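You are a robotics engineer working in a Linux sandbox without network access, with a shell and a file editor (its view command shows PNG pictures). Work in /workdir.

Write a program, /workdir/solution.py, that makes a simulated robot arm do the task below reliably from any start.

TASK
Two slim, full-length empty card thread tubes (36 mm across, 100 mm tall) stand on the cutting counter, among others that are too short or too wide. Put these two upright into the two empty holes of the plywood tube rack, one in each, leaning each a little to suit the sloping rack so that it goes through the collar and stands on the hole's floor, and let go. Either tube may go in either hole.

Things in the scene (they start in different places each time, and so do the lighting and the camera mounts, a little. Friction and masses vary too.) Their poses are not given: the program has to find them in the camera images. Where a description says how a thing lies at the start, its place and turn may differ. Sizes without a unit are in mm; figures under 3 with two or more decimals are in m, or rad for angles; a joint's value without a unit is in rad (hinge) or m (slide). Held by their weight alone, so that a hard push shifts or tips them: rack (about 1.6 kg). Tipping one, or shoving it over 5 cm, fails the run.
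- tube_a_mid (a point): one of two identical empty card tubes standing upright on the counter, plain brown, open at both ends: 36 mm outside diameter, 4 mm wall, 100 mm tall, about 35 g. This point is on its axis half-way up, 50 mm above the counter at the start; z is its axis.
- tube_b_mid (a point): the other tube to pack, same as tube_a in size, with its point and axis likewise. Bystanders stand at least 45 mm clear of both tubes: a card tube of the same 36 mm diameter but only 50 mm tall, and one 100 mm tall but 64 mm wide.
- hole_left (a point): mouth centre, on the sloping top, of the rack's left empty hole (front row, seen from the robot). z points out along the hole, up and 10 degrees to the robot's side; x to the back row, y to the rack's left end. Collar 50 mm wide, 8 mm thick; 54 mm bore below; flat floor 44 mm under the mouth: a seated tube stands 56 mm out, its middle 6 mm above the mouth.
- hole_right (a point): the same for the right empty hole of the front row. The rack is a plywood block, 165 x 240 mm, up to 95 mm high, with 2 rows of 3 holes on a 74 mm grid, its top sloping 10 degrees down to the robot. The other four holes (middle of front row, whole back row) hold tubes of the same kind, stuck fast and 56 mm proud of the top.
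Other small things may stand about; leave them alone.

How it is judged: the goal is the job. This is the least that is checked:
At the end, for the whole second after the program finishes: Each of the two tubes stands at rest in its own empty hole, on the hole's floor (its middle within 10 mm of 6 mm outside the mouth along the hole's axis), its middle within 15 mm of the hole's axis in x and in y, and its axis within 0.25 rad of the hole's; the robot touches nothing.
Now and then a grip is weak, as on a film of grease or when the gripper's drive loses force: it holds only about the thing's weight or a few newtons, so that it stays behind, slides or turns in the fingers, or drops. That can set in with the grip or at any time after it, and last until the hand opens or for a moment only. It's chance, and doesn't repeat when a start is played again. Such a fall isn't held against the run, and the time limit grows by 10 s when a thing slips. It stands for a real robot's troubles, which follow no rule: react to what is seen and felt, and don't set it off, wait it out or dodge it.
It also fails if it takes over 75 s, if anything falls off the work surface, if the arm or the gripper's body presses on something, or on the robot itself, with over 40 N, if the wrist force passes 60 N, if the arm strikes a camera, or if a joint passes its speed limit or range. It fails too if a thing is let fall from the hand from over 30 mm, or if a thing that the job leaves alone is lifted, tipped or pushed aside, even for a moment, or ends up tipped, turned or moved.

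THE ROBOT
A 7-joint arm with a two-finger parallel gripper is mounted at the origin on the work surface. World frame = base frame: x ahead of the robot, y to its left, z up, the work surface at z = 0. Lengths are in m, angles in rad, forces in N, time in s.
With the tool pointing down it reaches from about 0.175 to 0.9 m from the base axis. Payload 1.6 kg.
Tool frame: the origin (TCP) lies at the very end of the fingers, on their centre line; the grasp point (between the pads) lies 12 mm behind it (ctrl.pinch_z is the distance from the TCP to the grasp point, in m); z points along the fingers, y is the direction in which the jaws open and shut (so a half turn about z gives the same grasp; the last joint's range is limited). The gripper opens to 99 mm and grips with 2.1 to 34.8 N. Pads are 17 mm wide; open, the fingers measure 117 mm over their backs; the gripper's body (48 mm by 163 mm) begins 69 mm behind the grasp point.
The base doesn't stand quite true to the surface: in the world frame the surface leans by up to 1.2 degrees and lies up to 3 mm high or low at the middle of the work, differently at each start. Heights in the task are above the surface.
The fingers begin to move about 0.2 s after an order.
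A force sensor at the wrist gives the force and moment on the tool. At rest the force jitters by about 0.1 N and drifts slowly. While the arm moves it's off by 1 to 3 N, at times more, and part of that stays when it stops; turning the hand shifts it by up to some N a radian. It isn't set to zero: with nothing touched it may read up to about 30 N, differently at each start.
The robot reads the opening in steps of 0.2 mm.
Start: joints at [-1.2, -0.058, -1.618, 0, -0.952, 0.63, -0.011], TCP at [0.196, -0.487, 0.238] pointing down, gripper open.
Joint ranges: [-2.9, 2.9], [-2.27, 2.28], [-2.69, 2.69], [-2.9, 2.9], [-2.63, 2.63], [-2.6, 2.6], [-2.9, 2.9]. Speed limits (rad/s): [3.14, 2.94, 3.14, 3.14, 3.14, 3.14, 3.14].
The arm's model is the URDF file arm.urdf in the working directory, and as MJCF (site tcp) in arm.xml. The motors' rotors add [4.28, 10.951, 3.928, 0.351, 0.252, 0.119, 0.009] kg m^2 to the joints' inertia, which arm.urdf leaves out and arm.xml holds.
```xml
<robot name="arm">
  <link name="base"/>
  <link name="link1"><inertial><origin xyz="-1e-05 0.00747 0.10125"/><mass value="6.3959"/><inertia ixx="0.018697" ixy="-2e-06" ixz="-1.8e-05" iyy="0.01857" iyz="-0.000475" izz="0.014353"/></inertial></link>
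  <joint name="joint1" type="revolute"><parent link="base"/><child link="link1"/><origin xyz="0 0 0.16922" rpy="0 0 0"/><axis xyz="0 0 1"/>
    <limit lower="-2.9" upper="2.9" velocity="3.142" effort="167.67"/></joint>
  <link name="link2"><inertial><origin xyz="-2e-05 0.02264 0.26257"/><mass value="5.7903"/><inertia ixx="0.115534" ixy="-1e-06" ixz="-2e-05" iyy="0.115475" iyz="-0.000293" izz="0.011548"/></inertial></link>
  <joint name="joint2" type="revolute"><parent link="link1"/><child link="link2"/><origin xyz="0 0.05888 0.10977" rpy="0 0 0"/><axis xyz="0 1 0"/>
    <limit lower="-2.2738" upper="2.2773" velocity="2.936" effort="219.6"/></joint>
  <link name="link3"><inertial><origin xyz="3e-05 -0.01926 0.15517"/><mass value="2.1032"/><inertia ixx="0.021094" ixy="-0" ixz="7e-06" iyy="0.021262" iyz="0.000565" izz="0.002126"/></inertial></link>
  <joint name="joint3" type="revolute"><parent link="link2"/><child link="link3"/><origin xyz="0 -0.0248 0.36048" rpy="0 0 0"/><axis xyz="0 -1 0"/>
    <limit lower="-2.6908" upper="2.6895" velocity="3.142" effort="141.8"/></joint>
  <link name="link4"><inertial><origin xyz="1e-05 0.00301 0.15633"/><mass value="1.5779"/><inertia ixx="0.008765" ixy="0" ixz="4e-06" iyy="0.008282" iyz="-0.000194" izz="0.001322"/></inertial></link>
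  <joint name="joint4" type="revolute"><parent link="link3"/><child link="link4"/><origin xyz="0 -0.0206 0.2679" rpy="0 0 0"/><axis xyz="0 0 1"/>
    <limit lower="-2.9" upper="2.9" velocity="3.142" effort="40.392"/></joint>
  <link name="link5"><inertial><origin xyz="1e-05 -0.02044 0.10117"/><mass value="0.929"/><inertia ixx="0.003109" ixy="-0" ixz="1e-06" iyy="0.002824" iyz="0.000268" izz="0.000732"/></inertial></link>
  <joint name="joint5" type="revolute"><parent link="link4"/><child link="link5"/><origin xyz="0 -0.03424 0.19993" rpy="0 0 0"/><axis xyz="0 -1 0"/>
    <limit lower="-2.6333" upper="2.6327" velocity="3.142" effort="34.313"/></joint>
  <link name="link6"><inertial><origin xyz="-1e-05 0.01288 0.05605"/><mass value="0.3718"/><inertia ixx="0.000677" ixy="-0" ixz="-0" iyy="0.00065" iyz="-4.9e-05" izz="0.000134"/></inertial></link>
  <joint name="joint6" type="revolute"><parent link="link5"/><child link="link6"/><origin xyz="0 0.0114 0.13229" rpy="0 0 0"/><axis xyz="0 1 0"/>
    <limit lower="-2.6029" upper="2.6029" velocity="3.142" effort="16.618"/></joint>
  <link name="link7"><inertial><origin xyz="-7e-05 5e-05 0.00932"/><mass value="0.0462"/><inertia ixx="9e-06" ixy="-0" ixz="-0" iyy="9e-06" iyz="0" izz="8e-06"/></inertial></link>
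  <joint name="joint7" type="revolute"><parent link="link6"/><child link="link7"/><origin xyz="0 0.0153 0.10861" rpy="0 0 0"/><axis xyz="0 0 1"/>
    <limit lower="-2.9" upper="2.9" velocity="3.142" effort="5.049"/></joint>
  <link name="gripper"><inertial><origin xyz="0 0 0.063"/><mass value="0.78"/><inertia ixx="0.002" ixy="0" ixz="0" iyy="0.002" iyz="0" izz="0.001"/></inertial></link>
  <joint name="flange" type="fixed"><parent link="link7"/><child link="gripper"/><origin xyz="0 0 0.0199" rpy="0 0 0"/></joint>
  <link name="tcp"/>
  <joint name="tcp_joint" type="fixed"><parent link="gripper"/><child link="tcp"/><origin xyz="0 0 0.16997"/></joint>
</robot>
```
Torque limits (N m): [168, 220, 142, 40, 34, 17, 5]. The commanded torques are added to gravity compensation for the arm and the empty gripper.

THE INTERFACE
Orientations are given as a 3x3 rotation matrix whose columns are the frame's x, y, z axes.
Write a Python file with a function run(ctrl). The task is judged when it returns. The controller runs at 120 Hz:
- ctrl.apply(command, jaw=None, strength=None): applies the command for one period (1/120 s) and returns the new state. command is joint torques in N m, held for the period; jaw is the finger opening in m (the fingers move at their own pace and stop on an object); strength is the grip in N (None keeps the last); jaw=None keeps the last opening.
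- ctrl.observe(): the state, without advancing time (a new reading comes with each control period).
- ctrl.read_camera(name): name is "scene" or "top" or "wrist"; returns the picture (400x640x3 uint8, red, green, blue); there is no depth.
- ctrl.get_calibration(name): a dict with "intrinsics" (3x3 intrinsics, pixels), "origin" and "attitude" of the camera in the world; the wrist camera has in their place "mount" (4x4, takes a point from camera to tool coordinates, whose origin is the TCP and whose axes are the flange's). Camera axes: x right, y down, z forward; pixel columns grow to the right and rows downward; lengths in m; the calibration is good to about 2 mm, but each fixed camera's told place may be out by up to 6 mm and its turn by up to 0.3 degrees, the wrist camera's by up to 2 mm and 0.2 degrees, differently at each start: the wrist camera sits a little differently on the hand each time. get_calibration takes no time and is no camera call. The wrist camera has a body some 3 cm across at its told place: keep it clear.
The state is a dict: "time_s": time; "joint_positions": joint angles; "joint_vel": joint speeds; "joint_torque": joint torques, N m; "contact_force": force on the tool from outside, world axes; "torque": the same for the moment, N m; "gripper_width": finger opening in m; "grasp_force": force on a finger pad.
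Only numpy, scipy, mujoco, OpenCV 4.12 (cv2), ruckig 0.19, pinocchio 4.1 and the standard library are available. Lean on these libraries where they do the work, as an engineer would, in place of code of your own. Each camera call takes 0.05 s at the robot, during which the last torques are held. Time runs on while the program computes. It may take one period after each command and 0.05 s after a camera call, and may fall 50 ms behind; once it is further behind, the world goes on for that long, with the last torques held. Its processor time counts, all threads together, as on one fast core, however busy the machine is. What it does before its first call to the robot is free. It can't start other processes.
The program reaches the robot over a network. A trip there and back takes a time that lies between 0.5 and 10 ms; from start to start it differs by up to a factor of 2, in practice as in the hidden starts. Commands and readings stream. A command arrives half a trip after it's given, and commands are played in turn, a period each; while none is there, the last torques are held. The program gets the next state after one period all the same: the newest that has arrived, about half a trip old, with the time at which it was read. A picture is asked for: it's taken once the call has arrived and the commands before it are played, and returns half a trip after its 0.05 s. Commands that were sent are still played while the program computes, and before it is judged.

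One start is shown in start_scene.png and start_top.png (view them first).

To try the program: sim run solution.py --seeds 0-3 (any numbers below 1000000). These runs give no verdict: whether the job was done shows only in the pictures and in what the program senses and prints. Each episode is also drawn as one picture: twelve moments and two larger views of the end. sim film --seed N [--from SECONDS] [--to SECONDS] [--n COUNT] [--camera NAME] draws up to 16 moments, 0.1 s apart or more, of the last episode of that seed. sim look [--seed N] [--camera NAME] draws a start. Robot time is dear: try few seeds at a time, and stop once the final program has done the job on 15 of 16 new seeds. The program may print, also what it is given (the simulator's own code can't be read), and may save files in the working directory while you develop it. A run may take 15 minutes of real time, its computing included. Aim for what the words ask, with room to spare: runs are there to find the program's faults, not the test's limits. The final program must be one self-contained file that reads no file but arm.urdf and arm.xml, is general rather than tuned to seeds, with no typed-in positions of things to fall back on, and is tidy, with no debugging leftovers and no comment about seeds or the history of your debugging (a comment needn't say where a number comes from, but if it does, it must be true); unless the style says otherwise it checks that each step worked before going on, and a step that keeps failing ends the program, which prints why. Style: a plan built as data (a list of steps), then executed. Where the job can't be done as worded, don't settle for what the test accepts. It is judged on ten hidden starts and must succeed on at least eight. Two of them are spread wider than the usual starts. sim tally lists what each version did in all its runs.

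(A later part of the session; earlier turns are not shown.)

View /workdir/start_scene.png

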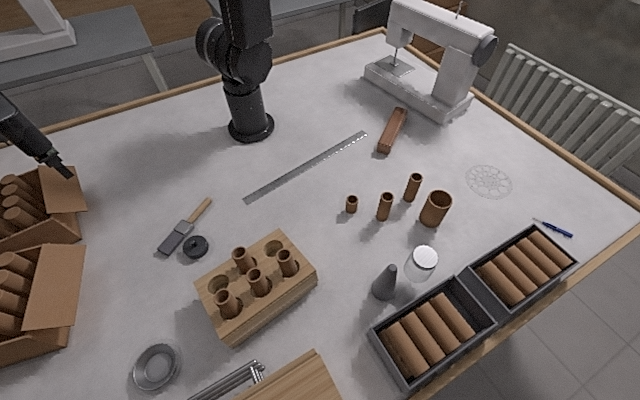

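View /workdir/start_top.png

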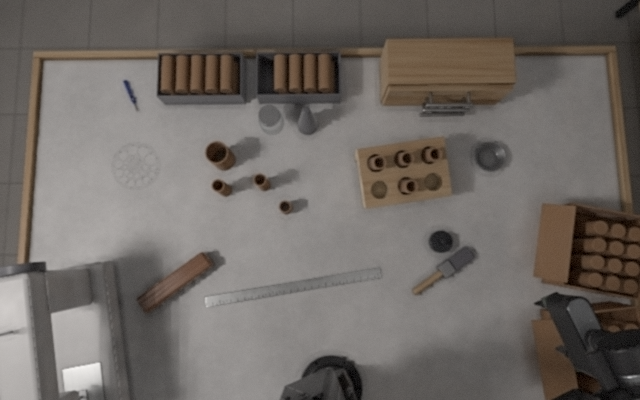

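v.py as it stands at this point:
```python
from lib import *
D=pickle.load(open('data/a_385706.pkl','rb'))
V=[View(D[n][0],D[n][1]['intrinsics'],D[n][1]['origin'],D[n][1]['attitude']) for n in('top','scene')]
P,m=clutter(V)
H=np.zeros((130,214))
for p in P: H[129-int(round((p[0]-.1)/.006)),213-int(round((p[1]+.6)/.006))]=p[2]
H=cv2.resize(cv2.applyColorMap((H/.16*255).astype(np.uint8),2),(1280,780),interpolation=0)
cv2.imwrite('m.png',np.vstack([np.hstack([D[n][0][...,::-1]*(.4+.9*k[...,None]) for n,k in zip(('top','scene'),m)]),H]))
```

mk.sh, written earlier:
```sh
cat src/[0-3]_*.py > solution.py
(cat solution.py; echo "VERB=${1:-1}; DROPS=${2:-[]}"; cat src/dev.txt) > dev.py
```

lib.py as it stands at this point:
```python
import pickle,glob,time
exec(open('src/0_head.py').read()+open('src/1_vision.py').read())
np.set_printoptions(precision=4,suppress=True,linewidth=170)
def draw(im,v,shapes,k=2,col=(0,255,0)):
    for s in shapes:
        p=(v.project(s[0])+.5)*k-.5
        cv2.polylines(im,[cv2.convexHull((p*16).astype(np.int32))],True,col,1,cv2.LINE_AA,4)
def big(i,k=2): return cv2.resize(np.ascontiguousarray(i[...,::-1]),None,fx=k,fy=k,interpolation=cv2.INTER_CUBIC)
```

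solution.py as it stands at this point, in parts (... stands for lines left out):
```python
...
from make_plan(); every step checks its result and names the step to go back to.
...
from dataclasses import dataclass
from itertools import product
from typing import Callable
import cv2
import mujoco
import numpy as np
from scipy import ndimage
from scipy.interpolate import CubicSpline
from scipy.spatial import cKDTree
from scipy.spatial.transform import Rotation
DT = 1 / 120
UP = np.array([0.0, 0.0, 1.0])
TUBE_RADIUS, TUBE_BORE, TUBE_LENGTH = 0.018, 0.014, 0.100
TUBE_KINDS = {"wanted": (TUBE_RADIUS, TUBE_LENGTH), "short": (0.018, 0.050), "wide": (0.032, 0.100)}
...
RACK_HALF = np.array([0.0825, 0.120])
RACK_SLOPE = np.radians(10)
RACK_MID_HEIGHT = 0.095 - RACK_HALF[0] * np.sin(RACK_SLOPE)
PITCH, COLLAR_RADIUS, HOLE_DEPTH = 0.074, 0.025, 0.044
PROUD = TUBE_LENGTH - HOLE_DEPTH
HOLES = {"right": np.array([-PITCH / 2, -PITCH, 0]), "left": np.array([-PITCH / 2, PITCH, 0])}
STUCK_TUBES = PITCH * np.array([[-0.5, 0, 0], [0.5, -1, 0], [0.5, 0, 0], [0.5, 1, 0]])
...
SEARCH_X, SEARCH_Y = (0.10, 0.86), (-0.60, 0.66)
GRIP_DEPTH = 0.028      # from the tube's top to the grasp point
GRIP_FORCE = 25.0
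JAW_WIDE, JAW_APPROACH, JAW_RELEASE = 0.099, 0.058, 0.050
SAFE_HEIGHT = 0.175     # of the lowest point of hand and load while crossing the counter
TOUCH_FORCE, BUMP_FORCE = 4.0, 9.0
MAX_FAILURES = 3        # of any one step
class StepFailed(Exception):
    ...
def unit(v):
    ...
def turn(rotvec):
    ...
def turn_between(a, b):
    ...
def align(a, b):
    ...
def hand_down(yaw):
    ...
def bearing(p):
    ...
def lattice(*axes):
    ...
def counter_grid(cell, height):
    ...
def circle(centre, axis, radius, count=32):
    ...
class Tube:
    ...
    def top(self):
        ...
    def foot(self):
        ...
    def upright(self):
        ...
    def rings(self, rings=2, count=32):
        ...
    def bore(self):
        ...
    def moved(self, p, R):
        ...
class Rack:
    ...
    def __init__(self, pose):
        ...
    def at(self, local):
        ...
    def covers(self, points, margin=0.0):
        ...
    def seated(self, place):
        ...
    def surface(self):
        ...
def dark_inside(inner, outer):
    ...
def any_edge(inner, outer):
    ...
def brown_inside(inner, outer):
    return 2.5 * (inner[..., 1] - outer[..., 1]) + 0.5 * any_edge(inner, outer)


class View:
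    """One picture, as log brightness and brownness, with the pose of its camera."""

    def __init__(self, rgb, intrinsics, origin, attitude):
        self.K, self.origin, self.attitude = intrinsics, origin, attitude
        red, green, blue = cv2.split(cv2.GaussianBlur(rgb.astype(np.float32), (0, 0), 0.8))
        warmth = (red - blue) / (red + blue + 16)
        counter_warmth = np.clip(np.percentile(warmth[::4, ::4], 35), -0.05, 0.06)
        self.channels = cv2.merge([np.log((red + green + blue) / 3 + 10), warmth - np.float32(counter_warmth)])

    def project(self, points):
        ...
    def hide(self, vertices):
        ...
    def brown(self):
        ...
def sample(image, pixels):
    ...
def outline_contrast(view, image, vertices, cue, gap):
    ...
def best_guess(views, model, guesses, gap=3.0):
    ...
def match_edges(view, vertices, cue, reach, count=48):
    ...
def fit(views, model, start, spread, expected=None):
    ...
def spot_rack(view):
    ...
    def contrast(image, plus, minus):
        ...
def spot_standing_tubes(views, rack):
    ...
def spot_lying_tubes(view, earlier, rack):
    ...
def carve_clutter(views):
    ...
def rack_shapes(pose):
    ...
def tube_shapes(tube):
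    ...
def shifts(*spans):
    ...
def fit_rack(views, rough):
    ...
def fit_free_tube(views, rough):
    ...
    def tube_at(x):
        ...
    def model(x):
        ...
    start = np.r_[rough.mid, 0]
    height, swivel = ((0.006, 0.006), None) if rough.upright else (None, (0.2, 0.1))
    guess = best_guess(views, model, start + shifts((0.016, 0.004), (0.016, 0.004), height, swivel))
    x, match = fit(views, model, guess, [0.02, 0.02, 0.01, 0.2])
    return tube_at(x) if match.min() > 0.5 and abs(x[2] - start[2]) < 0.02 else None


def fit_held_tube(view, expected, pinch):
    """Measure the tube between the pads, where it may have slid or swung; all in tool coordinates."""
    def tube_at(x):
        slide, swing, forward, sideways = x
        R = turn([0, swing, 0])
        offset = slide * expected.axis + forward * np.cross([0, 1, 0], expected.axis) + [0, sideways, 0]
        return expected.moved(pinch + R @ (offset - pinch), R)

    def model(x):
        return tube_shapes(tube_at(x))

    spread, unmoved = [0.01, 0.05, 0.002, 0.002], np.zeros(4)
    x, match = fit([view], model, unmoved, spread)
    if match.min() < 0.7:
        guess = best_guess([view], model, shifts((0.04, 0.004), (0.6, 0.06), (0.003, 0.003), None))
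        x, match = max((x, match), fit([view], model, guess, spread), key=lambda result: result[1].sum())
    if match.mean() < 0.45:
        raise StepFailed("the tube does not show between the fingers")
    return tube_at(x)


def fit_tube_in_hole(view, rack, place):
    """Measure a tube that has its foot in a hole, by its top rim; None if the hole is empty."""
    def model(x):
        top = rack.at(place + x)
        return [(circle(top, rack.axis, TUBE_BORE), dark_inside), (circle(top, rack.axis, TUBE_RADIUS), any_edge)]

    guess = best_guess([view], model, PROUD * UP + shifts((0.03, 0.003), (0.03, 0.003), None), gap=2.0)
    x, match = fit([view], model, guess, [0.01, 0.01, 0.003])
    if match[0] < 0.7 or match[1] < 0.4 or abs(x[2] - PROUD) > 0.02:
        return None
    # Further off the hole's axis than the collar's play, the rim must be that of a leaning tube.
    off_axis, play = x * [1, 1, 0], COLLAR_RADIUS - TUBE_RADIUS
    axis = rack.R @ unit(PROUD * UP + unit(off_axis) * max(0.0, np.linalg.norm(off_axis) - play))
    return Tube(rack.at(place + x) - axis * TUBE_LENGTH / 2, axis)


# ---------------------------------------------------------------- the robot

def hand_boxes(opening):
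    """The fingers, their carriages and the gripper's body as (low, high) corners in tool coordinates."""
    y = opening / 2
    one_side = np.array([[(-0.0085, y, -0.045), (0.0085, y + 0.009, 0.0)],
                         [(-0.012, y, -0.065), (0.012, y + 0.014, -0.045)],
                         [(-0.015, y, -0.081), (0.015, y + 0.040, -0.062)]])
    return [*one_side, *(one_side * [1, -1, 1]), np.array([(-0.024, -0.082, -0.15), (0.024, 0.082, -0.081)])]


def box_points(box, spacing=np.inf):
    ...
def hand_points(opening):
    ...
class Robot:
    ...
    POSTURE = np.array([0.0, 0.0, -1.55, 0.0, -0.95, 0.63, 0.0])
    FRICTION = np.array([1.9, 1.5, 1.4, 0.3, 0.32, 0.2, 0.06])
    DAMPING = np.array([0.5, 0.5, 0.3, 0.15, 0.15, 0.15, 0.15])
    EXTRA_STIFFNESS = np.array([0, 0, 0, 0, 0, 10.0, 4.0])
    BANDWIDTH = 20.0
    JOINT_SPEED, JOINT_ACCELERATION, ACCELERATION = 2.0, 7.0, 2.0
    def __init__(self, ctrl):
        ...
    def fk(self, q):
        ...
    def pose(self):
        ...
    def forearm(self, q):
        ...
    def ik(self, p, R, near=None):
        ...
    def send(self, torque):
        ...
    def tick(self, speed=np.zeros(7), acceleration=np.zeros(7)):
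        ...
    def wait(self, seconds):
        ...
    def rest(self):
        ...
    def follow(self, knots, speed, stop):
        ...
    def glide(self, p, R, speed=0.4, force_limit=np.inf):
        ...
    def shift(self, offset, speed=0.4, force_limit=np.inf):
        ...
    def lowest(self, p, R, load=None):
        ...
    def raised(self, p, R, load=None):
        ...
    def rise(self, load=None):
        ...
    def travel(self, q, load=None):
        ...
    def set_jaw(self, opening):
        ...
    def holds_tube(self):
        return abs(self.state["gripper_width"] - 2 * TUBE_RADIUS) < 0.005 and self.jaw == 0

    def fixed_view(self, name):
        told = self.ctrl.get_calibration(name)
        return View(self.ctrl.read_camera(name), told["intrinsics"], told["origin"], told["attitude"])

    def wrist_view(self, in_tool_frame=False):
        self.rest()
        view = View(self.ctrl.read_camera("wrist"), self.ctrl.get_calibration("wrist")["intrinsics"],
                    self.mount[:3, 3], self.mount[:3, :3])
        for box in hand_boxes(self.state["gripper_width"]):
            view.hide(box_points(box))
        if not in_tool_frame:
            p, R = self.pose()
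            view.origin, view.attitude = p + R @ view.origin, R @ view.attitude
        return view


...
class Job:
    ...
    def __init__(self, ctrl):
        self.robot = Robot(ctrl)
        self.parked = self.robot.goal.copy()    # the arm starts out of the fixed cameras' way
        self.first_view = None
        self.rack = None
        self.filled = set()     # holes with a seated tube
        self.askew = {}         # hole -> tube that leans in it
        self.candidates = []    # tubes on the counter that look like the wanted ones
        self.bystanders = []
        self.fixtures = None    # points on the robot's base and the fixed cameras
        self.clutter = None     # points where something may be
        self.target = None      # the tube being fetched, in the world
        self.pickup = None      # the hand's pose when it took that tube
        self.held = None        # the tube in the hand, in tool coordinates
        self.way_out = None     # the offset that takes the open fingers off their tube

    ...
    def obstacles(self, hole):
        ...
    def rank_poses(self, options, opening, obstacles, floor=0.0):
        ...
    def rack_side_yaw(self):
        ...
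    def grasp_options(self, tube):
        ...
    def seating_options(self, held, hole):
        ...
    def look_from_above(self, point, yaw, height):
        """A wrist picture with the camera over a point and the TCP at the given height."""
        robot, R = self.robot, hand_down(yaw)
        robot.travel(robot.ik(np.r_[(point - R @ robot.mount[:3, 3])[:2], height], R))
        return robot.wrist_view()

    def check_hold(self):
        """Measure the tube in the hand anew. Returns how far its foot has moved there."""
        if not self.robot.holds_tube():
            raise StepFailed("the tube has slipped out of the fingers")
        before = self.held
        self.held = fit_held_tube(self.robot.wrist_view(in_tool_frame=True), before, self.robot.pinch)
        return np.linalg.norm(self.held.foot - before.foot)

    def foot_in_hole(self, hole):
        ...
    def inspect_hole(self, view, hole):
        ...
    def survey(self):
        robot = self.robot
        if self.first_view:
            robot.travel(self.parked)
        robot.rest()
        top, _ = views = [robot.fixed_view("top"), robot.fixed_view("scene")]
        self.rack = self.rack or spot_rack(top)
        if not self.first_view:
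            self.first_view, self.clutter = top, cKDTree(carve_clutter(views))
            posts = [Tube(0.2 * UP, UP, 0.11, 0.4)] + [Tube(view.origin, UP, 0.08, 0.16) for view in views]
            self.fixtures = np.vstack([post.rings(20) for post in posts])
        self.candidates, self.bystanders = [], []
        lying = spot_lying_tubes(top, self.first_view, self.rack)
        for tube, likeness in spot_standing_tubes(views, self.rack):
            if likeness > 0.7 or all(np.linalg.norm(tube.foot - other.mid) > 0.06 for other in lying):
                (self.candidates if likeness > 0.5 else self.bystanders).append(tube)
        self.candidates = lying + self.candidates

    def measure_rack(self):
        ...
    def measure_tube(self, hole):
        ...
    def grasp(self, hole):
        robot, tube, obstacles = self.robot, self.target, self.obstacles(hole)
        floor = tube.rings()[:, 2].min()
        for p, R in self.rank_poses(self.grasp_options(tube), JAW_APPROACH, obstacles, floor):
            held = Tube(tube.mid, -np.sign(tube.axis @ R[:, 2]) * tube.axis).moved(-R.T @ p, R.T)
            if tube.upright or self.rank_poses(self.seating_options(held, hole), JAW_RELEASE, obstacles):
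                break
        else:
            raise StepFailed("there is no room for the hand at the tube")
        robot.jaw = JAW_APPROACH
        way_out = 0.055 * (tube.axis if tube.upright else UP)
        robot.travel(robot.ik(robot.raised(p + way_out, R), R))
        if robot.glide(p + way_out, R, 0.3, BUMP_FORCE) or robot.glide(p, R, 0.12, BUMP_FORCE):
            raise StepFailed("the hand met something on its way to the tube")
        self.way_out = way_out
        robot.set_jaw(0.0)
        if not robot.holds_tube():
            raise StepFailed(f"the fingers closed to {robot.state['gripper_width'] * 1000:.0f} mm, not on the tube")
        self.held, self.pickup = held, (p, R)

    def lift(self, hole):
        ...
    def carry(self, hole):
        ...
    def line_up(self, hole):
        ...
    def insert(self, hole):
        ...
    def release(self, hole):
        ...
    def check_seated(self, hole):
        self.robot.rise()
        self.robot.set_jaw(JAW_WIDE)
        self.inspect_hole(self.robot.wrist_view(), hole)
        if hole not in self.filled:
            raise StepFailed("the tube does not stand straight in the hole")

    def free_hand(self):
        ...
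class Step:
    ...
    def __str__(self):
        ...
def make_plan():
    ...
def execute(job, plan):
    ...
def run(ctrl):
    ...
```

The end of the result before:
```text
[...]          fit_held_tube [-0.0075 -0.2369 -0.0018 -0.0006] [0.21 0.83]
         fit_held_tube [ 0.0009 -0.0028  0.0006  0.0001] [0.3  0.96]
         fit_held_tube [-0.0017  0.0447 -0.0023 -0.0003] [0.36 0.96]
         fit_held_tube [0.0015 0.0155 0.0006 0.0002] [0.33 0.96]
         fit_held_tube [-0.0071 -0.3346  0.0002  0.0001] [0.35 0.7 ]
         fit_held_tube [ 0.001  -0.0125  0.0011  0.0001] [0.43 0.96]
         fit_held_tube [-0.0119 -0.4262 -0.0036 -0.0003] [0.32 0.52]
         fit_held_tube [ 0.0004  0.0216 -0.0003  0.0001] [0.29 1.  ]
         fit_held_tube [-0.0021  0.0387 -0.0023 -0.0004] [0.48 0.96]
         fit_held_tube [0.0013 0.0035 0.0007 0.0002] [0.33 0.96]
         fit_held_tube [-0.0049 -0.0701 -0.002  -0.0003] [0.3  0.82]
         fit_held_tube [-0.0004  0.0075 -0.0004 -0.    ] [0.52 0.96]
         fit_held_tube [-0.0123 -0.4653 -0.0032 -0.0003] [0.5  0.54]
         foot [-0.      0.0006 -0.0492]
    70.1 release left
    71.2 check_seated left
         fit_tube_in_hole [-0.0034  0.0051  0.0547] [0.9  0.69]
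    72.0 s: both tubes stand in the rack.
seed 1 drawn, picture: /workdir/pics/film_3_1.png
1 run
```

```bash
cd /workdir; cat > v.py <<'E'
from lib import *
R=pickle.load(open('data/r_385706.pkl','rb'))
F=[f for f in R['fits'] if f[0]=='fit_held_tube'][::2]
O=[]
for i in [0,2,3,4,5,10,11,15,16,17,22,23]:
    n,t,vs,S,x,m=F[i]; v=vs[0]
    im=big(cv2.convertScaleAbs(v[0],alpha=1.6),3); draw(im,View(*v),[(s,0) for s in S],3); im=im[420:1020,720:1330].copy(); cv2.putText(im,f'{t:.1f} {m.round(2)}',(5,20),0,.7,(0,255,255)); O.append(im)
cv2.imwrite('m.png',np.vstack([np.hstack(O[i:i+3]) for i in range(0,len(O),3)]))
L=np.array(R['log']); print(L[(L[:,0]>48.5)&(L[:,0]<51.2)][::5,:6])
E
python3 v.py; cp data/r_385706.pkl data/old1.pkl
```

View /workdir/m.png

View /workdir/pics/film_3_1.png

```text
[[48.5083  0.0357 24.8596  0.1825 -5.6298 -3.319 ]
 [48.55    0.0357 24.8596  0.1319 -5.8692 -2.8466]
 [48.5917  0.0357 24.8603  0.1248 -5.6474 -2.7294]
 [48.6333  0.0357 24.8597 -0.2849 -5.8702 -2.8332]
 [48.8917  0.0357 24.8596 -0.0916 -5.7452 -2.8293]
 [48.9333  0.0357 24.8597  0.102  -5.6719 -2.831 ]
 [48.975   0.0357 24.8602  0.2149 -5.7035 -2.4159]
 [49.0167  0.0357 24.8599  0.1297 -6.0245 -2.6582]
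 [49.0583  0.0357 24.8601  0.1527 -6.072  -2.1805]
 [49.1     0.0357 24.8598  0.0639 -6.0597 -2.2727]
 [49.1417  0.0357 24.8595  0.1053 -6.1396 -2.209 ]
 [49.1833  0.0357 24.8593 -0.0094 -5.9963 -2.697 ]
 [49.225   0.0357 24.8601  0.353  -5.3027 -2.8451]
 [49.2667  0.0357 24.86    0.0162 -5.6994 -2.4871]
 [49.3083  0.0357 24.8598  0.7219 -6.0005 -2.9336]
 [49.35    0.0357 24.8598 -0.0783 -5.6364 -2.843 ]
 [49.3917  0.0357 24.8592  0.1947 -6.0089 -2.7628]
 [49.4333  0.0357 24.86    0.0678 -6.0917 -3.0566]
 [49.475   0.0357 24.8591  0.184  -5.6594 -2.8907]
 [49.5167  0.0357 24.8594  0.0472 -6.3869 -2.6785]
 [49.5583  0.0357 24.86   -0.11   -5.2123 -2.5737]
 [49.6     0.0357 24.8596 -0.8369 -5.1927 -2.9669]
 [49.6417  0.0357 24.8599 -0.5476 -6.6145 -3.1959]
 [49.6833  0.0357 24.8597 -0.0328 -6.5827 -3.368 ]
 [49.725   0.0357 24.8599  0.1821 -6.4772 -3.0063]
 [49.7667  0.0357 24.8595 -0.0847 -6.3183 -2.8152]
 [49.8083  0.0357 24.8595  0.2402 -6.0052 -2.5744]
 [49.85    0.0357 24.86    0.2818 -5.8328 -2.8395]
 [49.8917  0.0357 24.8599  0.1649 -5.5714 -2.8024]
 [49.9333  0.0357 24.86    0.2453 -5.6444 -2.8156]
 [49.975   0.0357 24.8598 -0.3507 -5.5127 -2.7367]
 [50.0167  0.0357 24.8598 -0.037  -5.531  -2.8148]
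 [50.0583  0.0357 24.8597 -0.1057 -5.6603 -2.6886]
 [50.1     0.0357 24.8599  0.0956 -5.6295 -2.742 ]
 [50.1417  0.0357 24.8594 -0.1289 -5.7533 -2.4137]
 [50.1833  0.0357 24.8601 -0.3579 -5.6575 -2.6791]
 [50.225   0.0357 24.8597 -0.2045 -5.7737 -2.5181]
 [50.2667  0.0357 24.8597 -0.1439 -5.8585 -2.7231]
 [50.3083  0.0357 24.8602 -0.0096 -5.7209 -2.4922]
 [50.35    0.0357 24.8595 -0.1985 -5.7371 -2.4601]
 [50.3917  0.0357 24.8598  0.235  -5.6058 -1.9492]
 [50.4333  0.0357 24.8594 -0.003  -5.3732 -2.1395]
 [50.475   0.0357 24.8601  0.0576 -5.8601 -2.1811]
 [50.5167  0.0357 24.8597 -0.1222 -5.9644 -2.2078]
 [50.5583  0.0357 24.8595  0.0874 -5.751  -2.223 ]
 [50.6     0.0357 24.8602  0.4612 -6.0757 -2.4019]
 [50.6417  0.0357 24.8597  0.0687 -5.7405 -2.5216]
 [50.6833  0.0357 24.86    0.1149 -5.542  -2.7903]
 [50.725   0.0357 24.86   -0.1671 -6.0567 -2.1854]
 [50.7667  0.0357 24.8911 -1.6486 -4.9892  4.9838]
 [50.8083  0.0357 24.8781 -1.0128 -5.3906  2.3644]
 [50.85    0.0357 24.8729 -0.7169 -5.6138  0.4   ]
 [50.8917  0.0357 24.8719 -0.7467 -5.6488 -0.1148]
 [50.9333  0.0357 24.8714 -0.9413 -5.5039 -0.1242]
 [50.975   0.0357 24.871  -0.784  -5.7242 -0.189 ]]
```

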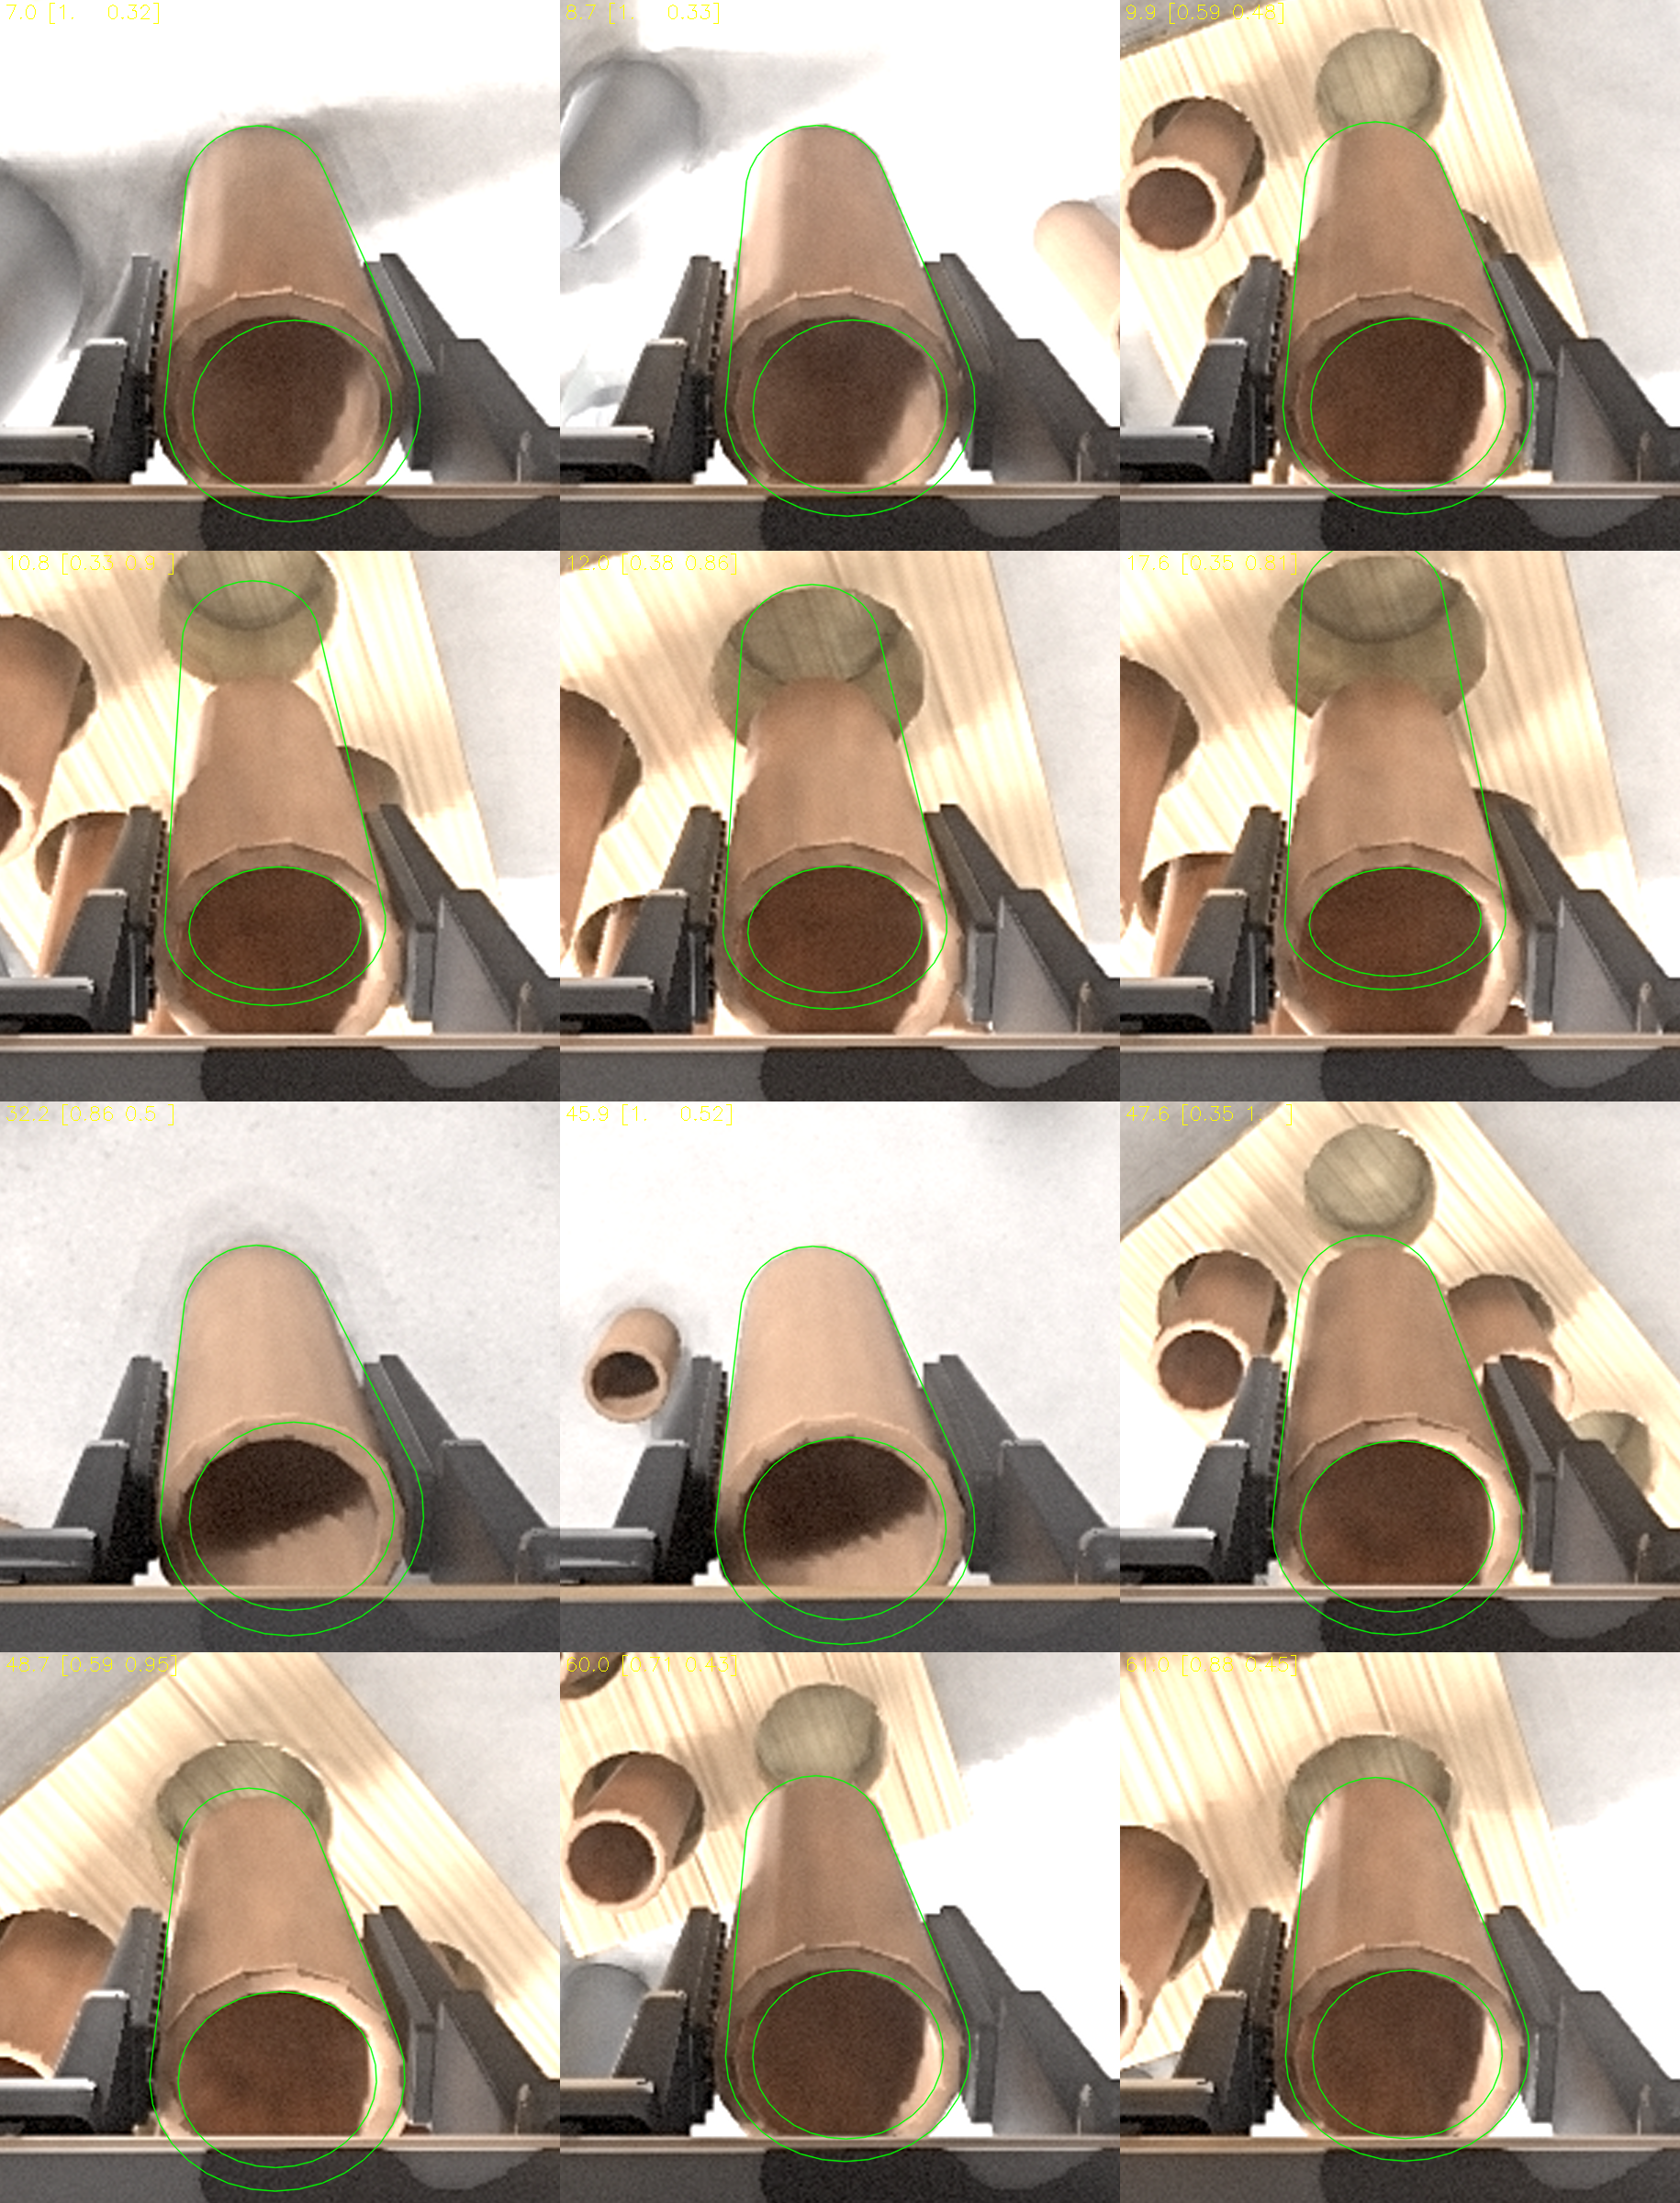

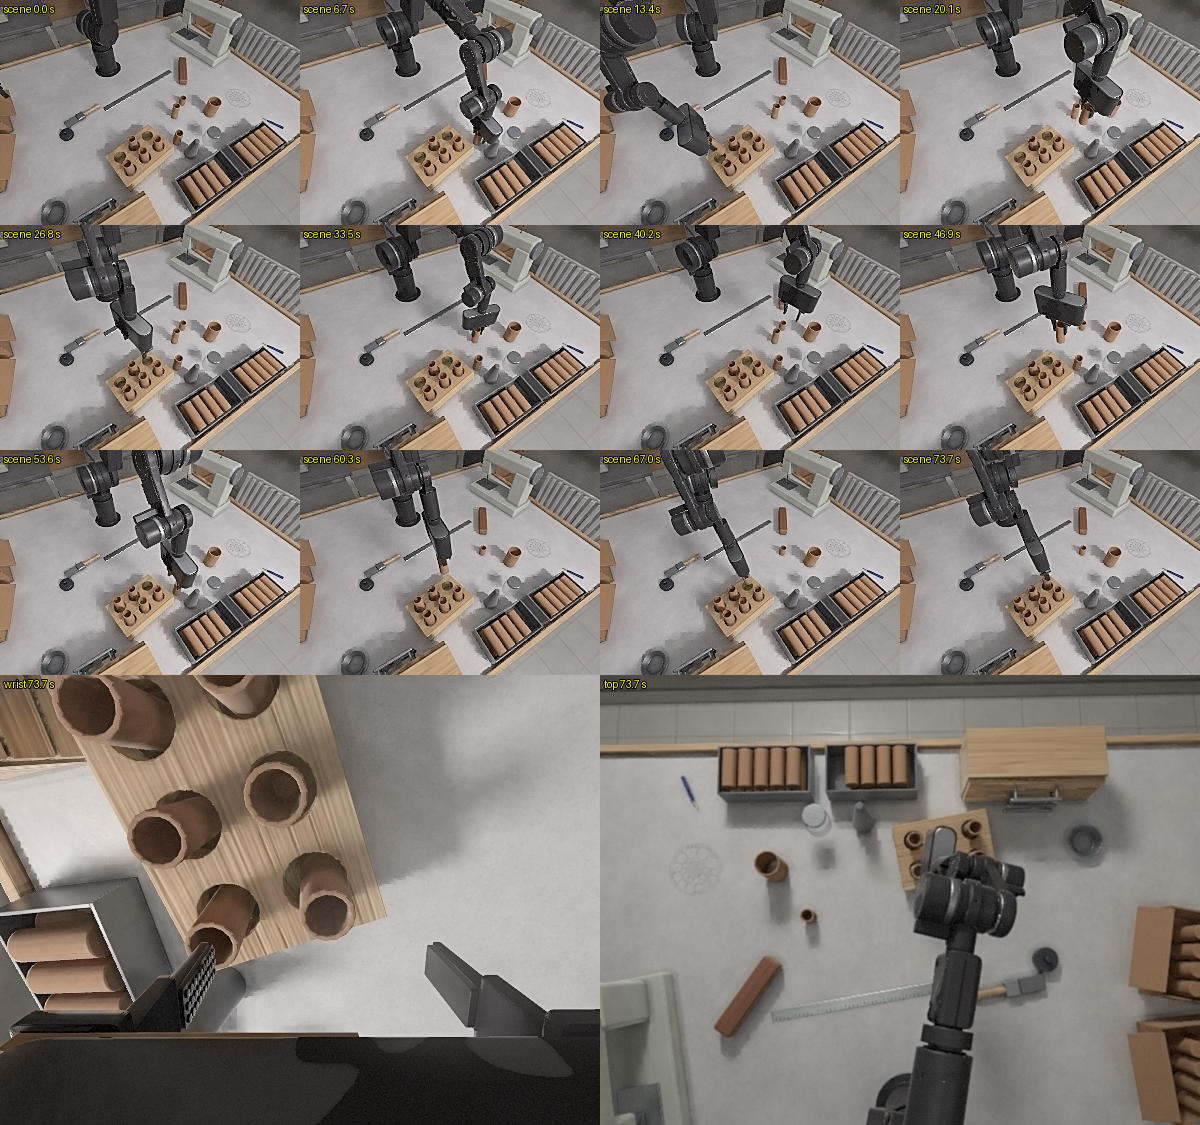

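```bash
cd /workdir; python3 - <<'E'
s=open('src/1_vision.py').read()
a=s.index('def fit_held_tube'); b=s.index('def fit_tube_in_hole')
s=s[:a]+'''def fit_held_tube(view, grasped, pinch):
    """Measure the tube between the pads, which may have slid or swung from where it was grasped.

    The view and the tubes are in tool coordinates.
    """
    def tube_at(x):
        slide, swing, forward, sideways, roll = x
        across = np.array([grasped.axis[2], 0, -grasped.axis[0]])
        R = turn([0, swing, 0]) @ turn(roll * across)
        return grasped.moved(pinch + R @ (slide * grasped.axis + forward * across + [0, sideways, 0] - pinch), R)

    def model(x):
        tube = tube_at(x)
        return tube_shapes(tube) + [(circle(tube.top, tube.axis, TUBE_RADIUS), any_edge)]

    spread, unmoved = [0.01, 0.1, 0.0007, 0.001, 0.006], np.zeros(5)
    x, match = fit([view], model, unmoved, spread)
    if match[:2].min() < 0.7:
        guess = best_guess([view], model, shifts((0.036, 0.003), (0.6, 0.05), None, None, None), gap=2.0)
        other, other_match = fit([view], model, guess, spread)
        if other_match.mean() > match.mean() + 0.08:
            x, match = other, other_match
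    if match.mean() < 0.4:
        raise StepFailed("the tube does not show between the fingers")
    return tube_at(x)


'''+s[b:]
s=s.replace('''    def __init__(self, rgb, intrinsics, origin, attitude):
        self.K,''','''    def __init__(self, rgb, intrinsics, origin, attitude, halve=False):
        if halve:
            rgb, intrinsics = cv2.pyrDown(rgb), intrinsics * [[0.5], [0.5], [1]]
        self.K,''')
open('src/1_vision.py','w').write(s)
s=open('src/2_arm.py').read()
a=s.index('    def wrist_view')
s=s[:a]+'''    def wrist_picture(self, masked, halve=False):
        """The wrist camera's view in tool coordinates, without the given parts of the hand."""
        self.rest()
        view = View(self.ctrl.read_camera("wrist"), self.ctrl.get_calibration("wrist")["intrinsics"],
                    self.mount[:3, 3], self.mount[:3, :3], halve)
        for box in masked:
            view.hide(box_points(box))
        return view

    def view_into_hand(self):
        return self.wrist_picture([GRIPPER_BODY], halve=True)

    def view_past_hand(self):
        view = self.wrist_picture(hand_boxes(self.jaw))
        p, R = self.pose()
        view.origin, view.attitude = p + R @ view.origin, R @ view.attitude
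        return view


'''
s=s.replace("np.array([(-0.024, -0.082, -0.15), (0.024, 0.082, -0.081)])]","GRIPPER_BODY]").replace("def hand_boxes","GRIPPER_BODY = np.array([(-0.024, -0.082, -0.15), (0.024, 0.082, -0.081)])\n\n\ndef hand_boxes")
open('src/2_arm.py','w').write(s)
s=open('src/3_job.py').read()
s=s.replace("wrist_view(in_tool_frame=True), before,","view_into_hand(), self.grasped,").replace("wrist_view()","view_past_hand()")
s=s.replace("        self.held, self.pickup = held, (p, R)\n","        self.pickup, self.grasped, self.held = (p, R), held, held\n")
s=s.replace("        self.held = None        # the tube in the hand, in tool coordinates","        self.grasped = None     # that tube in tool coordinates, as it was taken\n        self.held = None        # the same, as it was last seen")
s=s.replace('''            self.first_view, self.clutter = top, cKDTree(carve_clutter(views))
''','''            clutter = carve_clutter(views)
            self.first_view, self.clutter = top, cKDTree(clutter[~self.rack.covers(clutter, 0.02)])
''')
open('src/3_job.py','w').write(s)
s=open('src/dev.txt').read()
s=s.replace("def _v(self,rgb,*a): _vi(self,rgb,*a); self.rgb=rgb","def _v(self,rgb,*a): _vi(self,rgb,*a); self.rgb=rgb; self.K0=a[0]").replace(".K,",".K0,")
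open('src/dev.txt','w').write(s)
E
sh mk.sh; sed -i "s/^exec.*/exec(open('solution.py').read())/" lib.py
cat > th.py <<'E'
from lib import *
import lib,sys
R=pickle.load(open(sys.argv[1],'rb'))
F={f[1]:f for f in R['fits'] if f[0]=='fit_held_tube'}
pinch=-.0115*UP; g=Tube(pinch+.022*UP,-UP); M=[]
_f=lib.fit
def f2(*a):
    x,m=_f(*a);M.append(m.round(2));return x,m
lib.fit=f2
rng=np.random.default_rng(0)
for t,f in F.items():
    v=View(*f[2][0],True); v.hide(box_points(GRIPPER_BODY)); M.clear()
    h=fit_held_tube(v,g,pinch); o=f'{t:.1f} {(h.foot*1e3).round(1)} {h.axis[:2].round(3)} {M[0]} {len(M)} | '
    for k in range(3):
        Rr=turn([0,rng.uniform(-.4,.4),0]); w=g.moved(pinch+Rr@(rng.uniform(-.02,.02)*UP-pinch),Rr)
        try: o+=f'{np.linalg.norm(fit_held_tube(v,w,pinch).foot-h.foot)*1e3:.1f} '
        except StepFailed: o+='X '
    print(o)
print(np.isnan(v.channels[:,165,0]).argmax()*2)
E
python3 th.py data/old1.pkl
```

```text
7.0 [ 0.4  1.2 59.9] [-0.005  0.003] [0.94 0.72 0.6 ] 1 | 8.2 X 32.7 
7.6 [ 0.2  1.2 60.1] [-0.003  0.003] [0.97 0.64 0.72] 2 | 9.1 11.2 28.6 
8.7 [ 0.6  1.7 61.5] [-0.003  0.005] [0.97 0.84 0.8 ] 1 | 25.2 25.4 25.4 
9.9 [-0.7  1.1 60.9] [0.01  0.002] [0.74 0.64 0.44] 2 | 54.9 62.6 7.1 
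10.8 [-0.3  1.4 60.9] [0.006 0.003] [0.77 0.8  0.52] 1 | 38.5 100.1 38.7 
12.0 [-0.2  1.4 61.2] [0.007 0.003] [0.84 0.84 0.48] 1 | 17.7 23.7 36.5 
13.2 [-0.5  1.6 61.5] [0.009 0.004] [0.77 0.84 0.64] 1 | 13.5 19.4 36.4 
13.9 [-51.2   1.3  64.9] [ 0.557 -0.001] [0.55 0.4  0.44] 2 | 14.2 44.7 25.3 
15.1 [ 0.2  1.2 60.3] [-0.     0.002] [0.68 0.6  0.48] 2 | 33.5 33.3 24.4 
16.4 [ 0.4  0.7 59.7] [-0.003  0.002] [0.55 0.4  0.4 ] 2 | 49.6 51.4 49.0 
17.6 [-0.1  1.1 60. ] [0.002 0.001] [0.58 0.48 0.36] 2 | 46.5 46.8 47.4 
32.2 [ 3.1  1.6 52.4] [-0.045  0.003] [0.79 0.67 0.14] 2 | 60.1 59.2 22.9 
32.8 [ 3.1  1.6 52.3] [-0.046  0.003] [0.79 0.67 0.14] 2 | 23.3 0.3 48.3 
44.3 [ 3.3  1.6 52.1] [-0.049  0.003] [0.79 0.62 0.14] 2 | 23.8 36.7 20.3 
44.9 [ 3.4  1.6 51.9] [-0.05   0.003] [0.79 0.62 0.14] 2 | 58.5 23.8 30.3 
45.9 [ 3.6  1.6 51.7] [-0.053  0.003] [0.79 0.57 0.14] 2 | 105.1 38.1 105.5 
47.6 [-47.3   0.7  62.1] [0.541 0.001] [0.6  0.57 0.35] 2 | 5.0 105.0 47.6 
48.7 [ 1.7  1.2 53.7] [-0.021  0.003] [0.79 0.62 0.32] 2 | 35.6 61.0 46.4 
51.0 [-0.4  1.1 55.2] [0.006 0.002] [0.63 0.62 0.39] 2 | 61.6 43.1 42.3 
57.3 [ 0.4  1.1 59.8] [-0.008  0.003] [0.94 0.76 0.56] 1 | 34.7 25.8 25.6 
57.9 [ 0.4  1.1 59.7] [-0.007  0.002] [0.97 0.72 0.64] 1 | 4.9 28.8 66.3 
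59.0 [ 0.4  1.9 61.3] [-0.001  0.004] [0.97 0.76 0.88] 1 | 24.9 62.2 0.4 
60.0 [-0.7  1.8 61.6] [0.014 0.002] [0.81 0.84 0.52] 1 | 24.1 51.5 24.1 
61.0 [ 0.3  1.4 60.5] [0.002 0.003] [0.81 0.72 0.36] 1 | 20.2 1.4 27.9 
61.8 [-0.9  1.8 62.1] [0.016 0.003] [0.84 0.88 0.52] 1 | 11.4 27.8 10.1 
62.9 [ 0.6  1.6 60.3] [-0.005  0.003] [0.84 0.72 0.52] 1 | 60.9 27.8 19.9 
64.0 [-0.8  1.9 62.3] [0.014 0.003] [0.84 0.88 0.56] 1 | 28.7 30.3 6.7 
64.6 [-0.4  1.5 61.7] [0.01  0.002] [0.81 0.84 0.4 ] 1 | 15.1 29.9 25.3 
65.7 [ 0.7  1.4 59.9] [-0.006  0.002] [0.84 0.6  0.36] 2 | 24.0 19.5 52.0 
66.9 [ 0.   1.5 61.5] [0.005 0.003] [0.87 0.84 0.48] 1 | 26.1 27.3 25.9 
67.4 [ 0.3  1.5 60.8] [0.001 0.002] [0.81 0.8  0.36] 1 | 22.1 21.2 36.6 
70.1 [ 0.4  1.7 61.3] [-0.     0.003] [0.94 0.8  0.56] 1 | 52.0 0.8 49.5 
294
```

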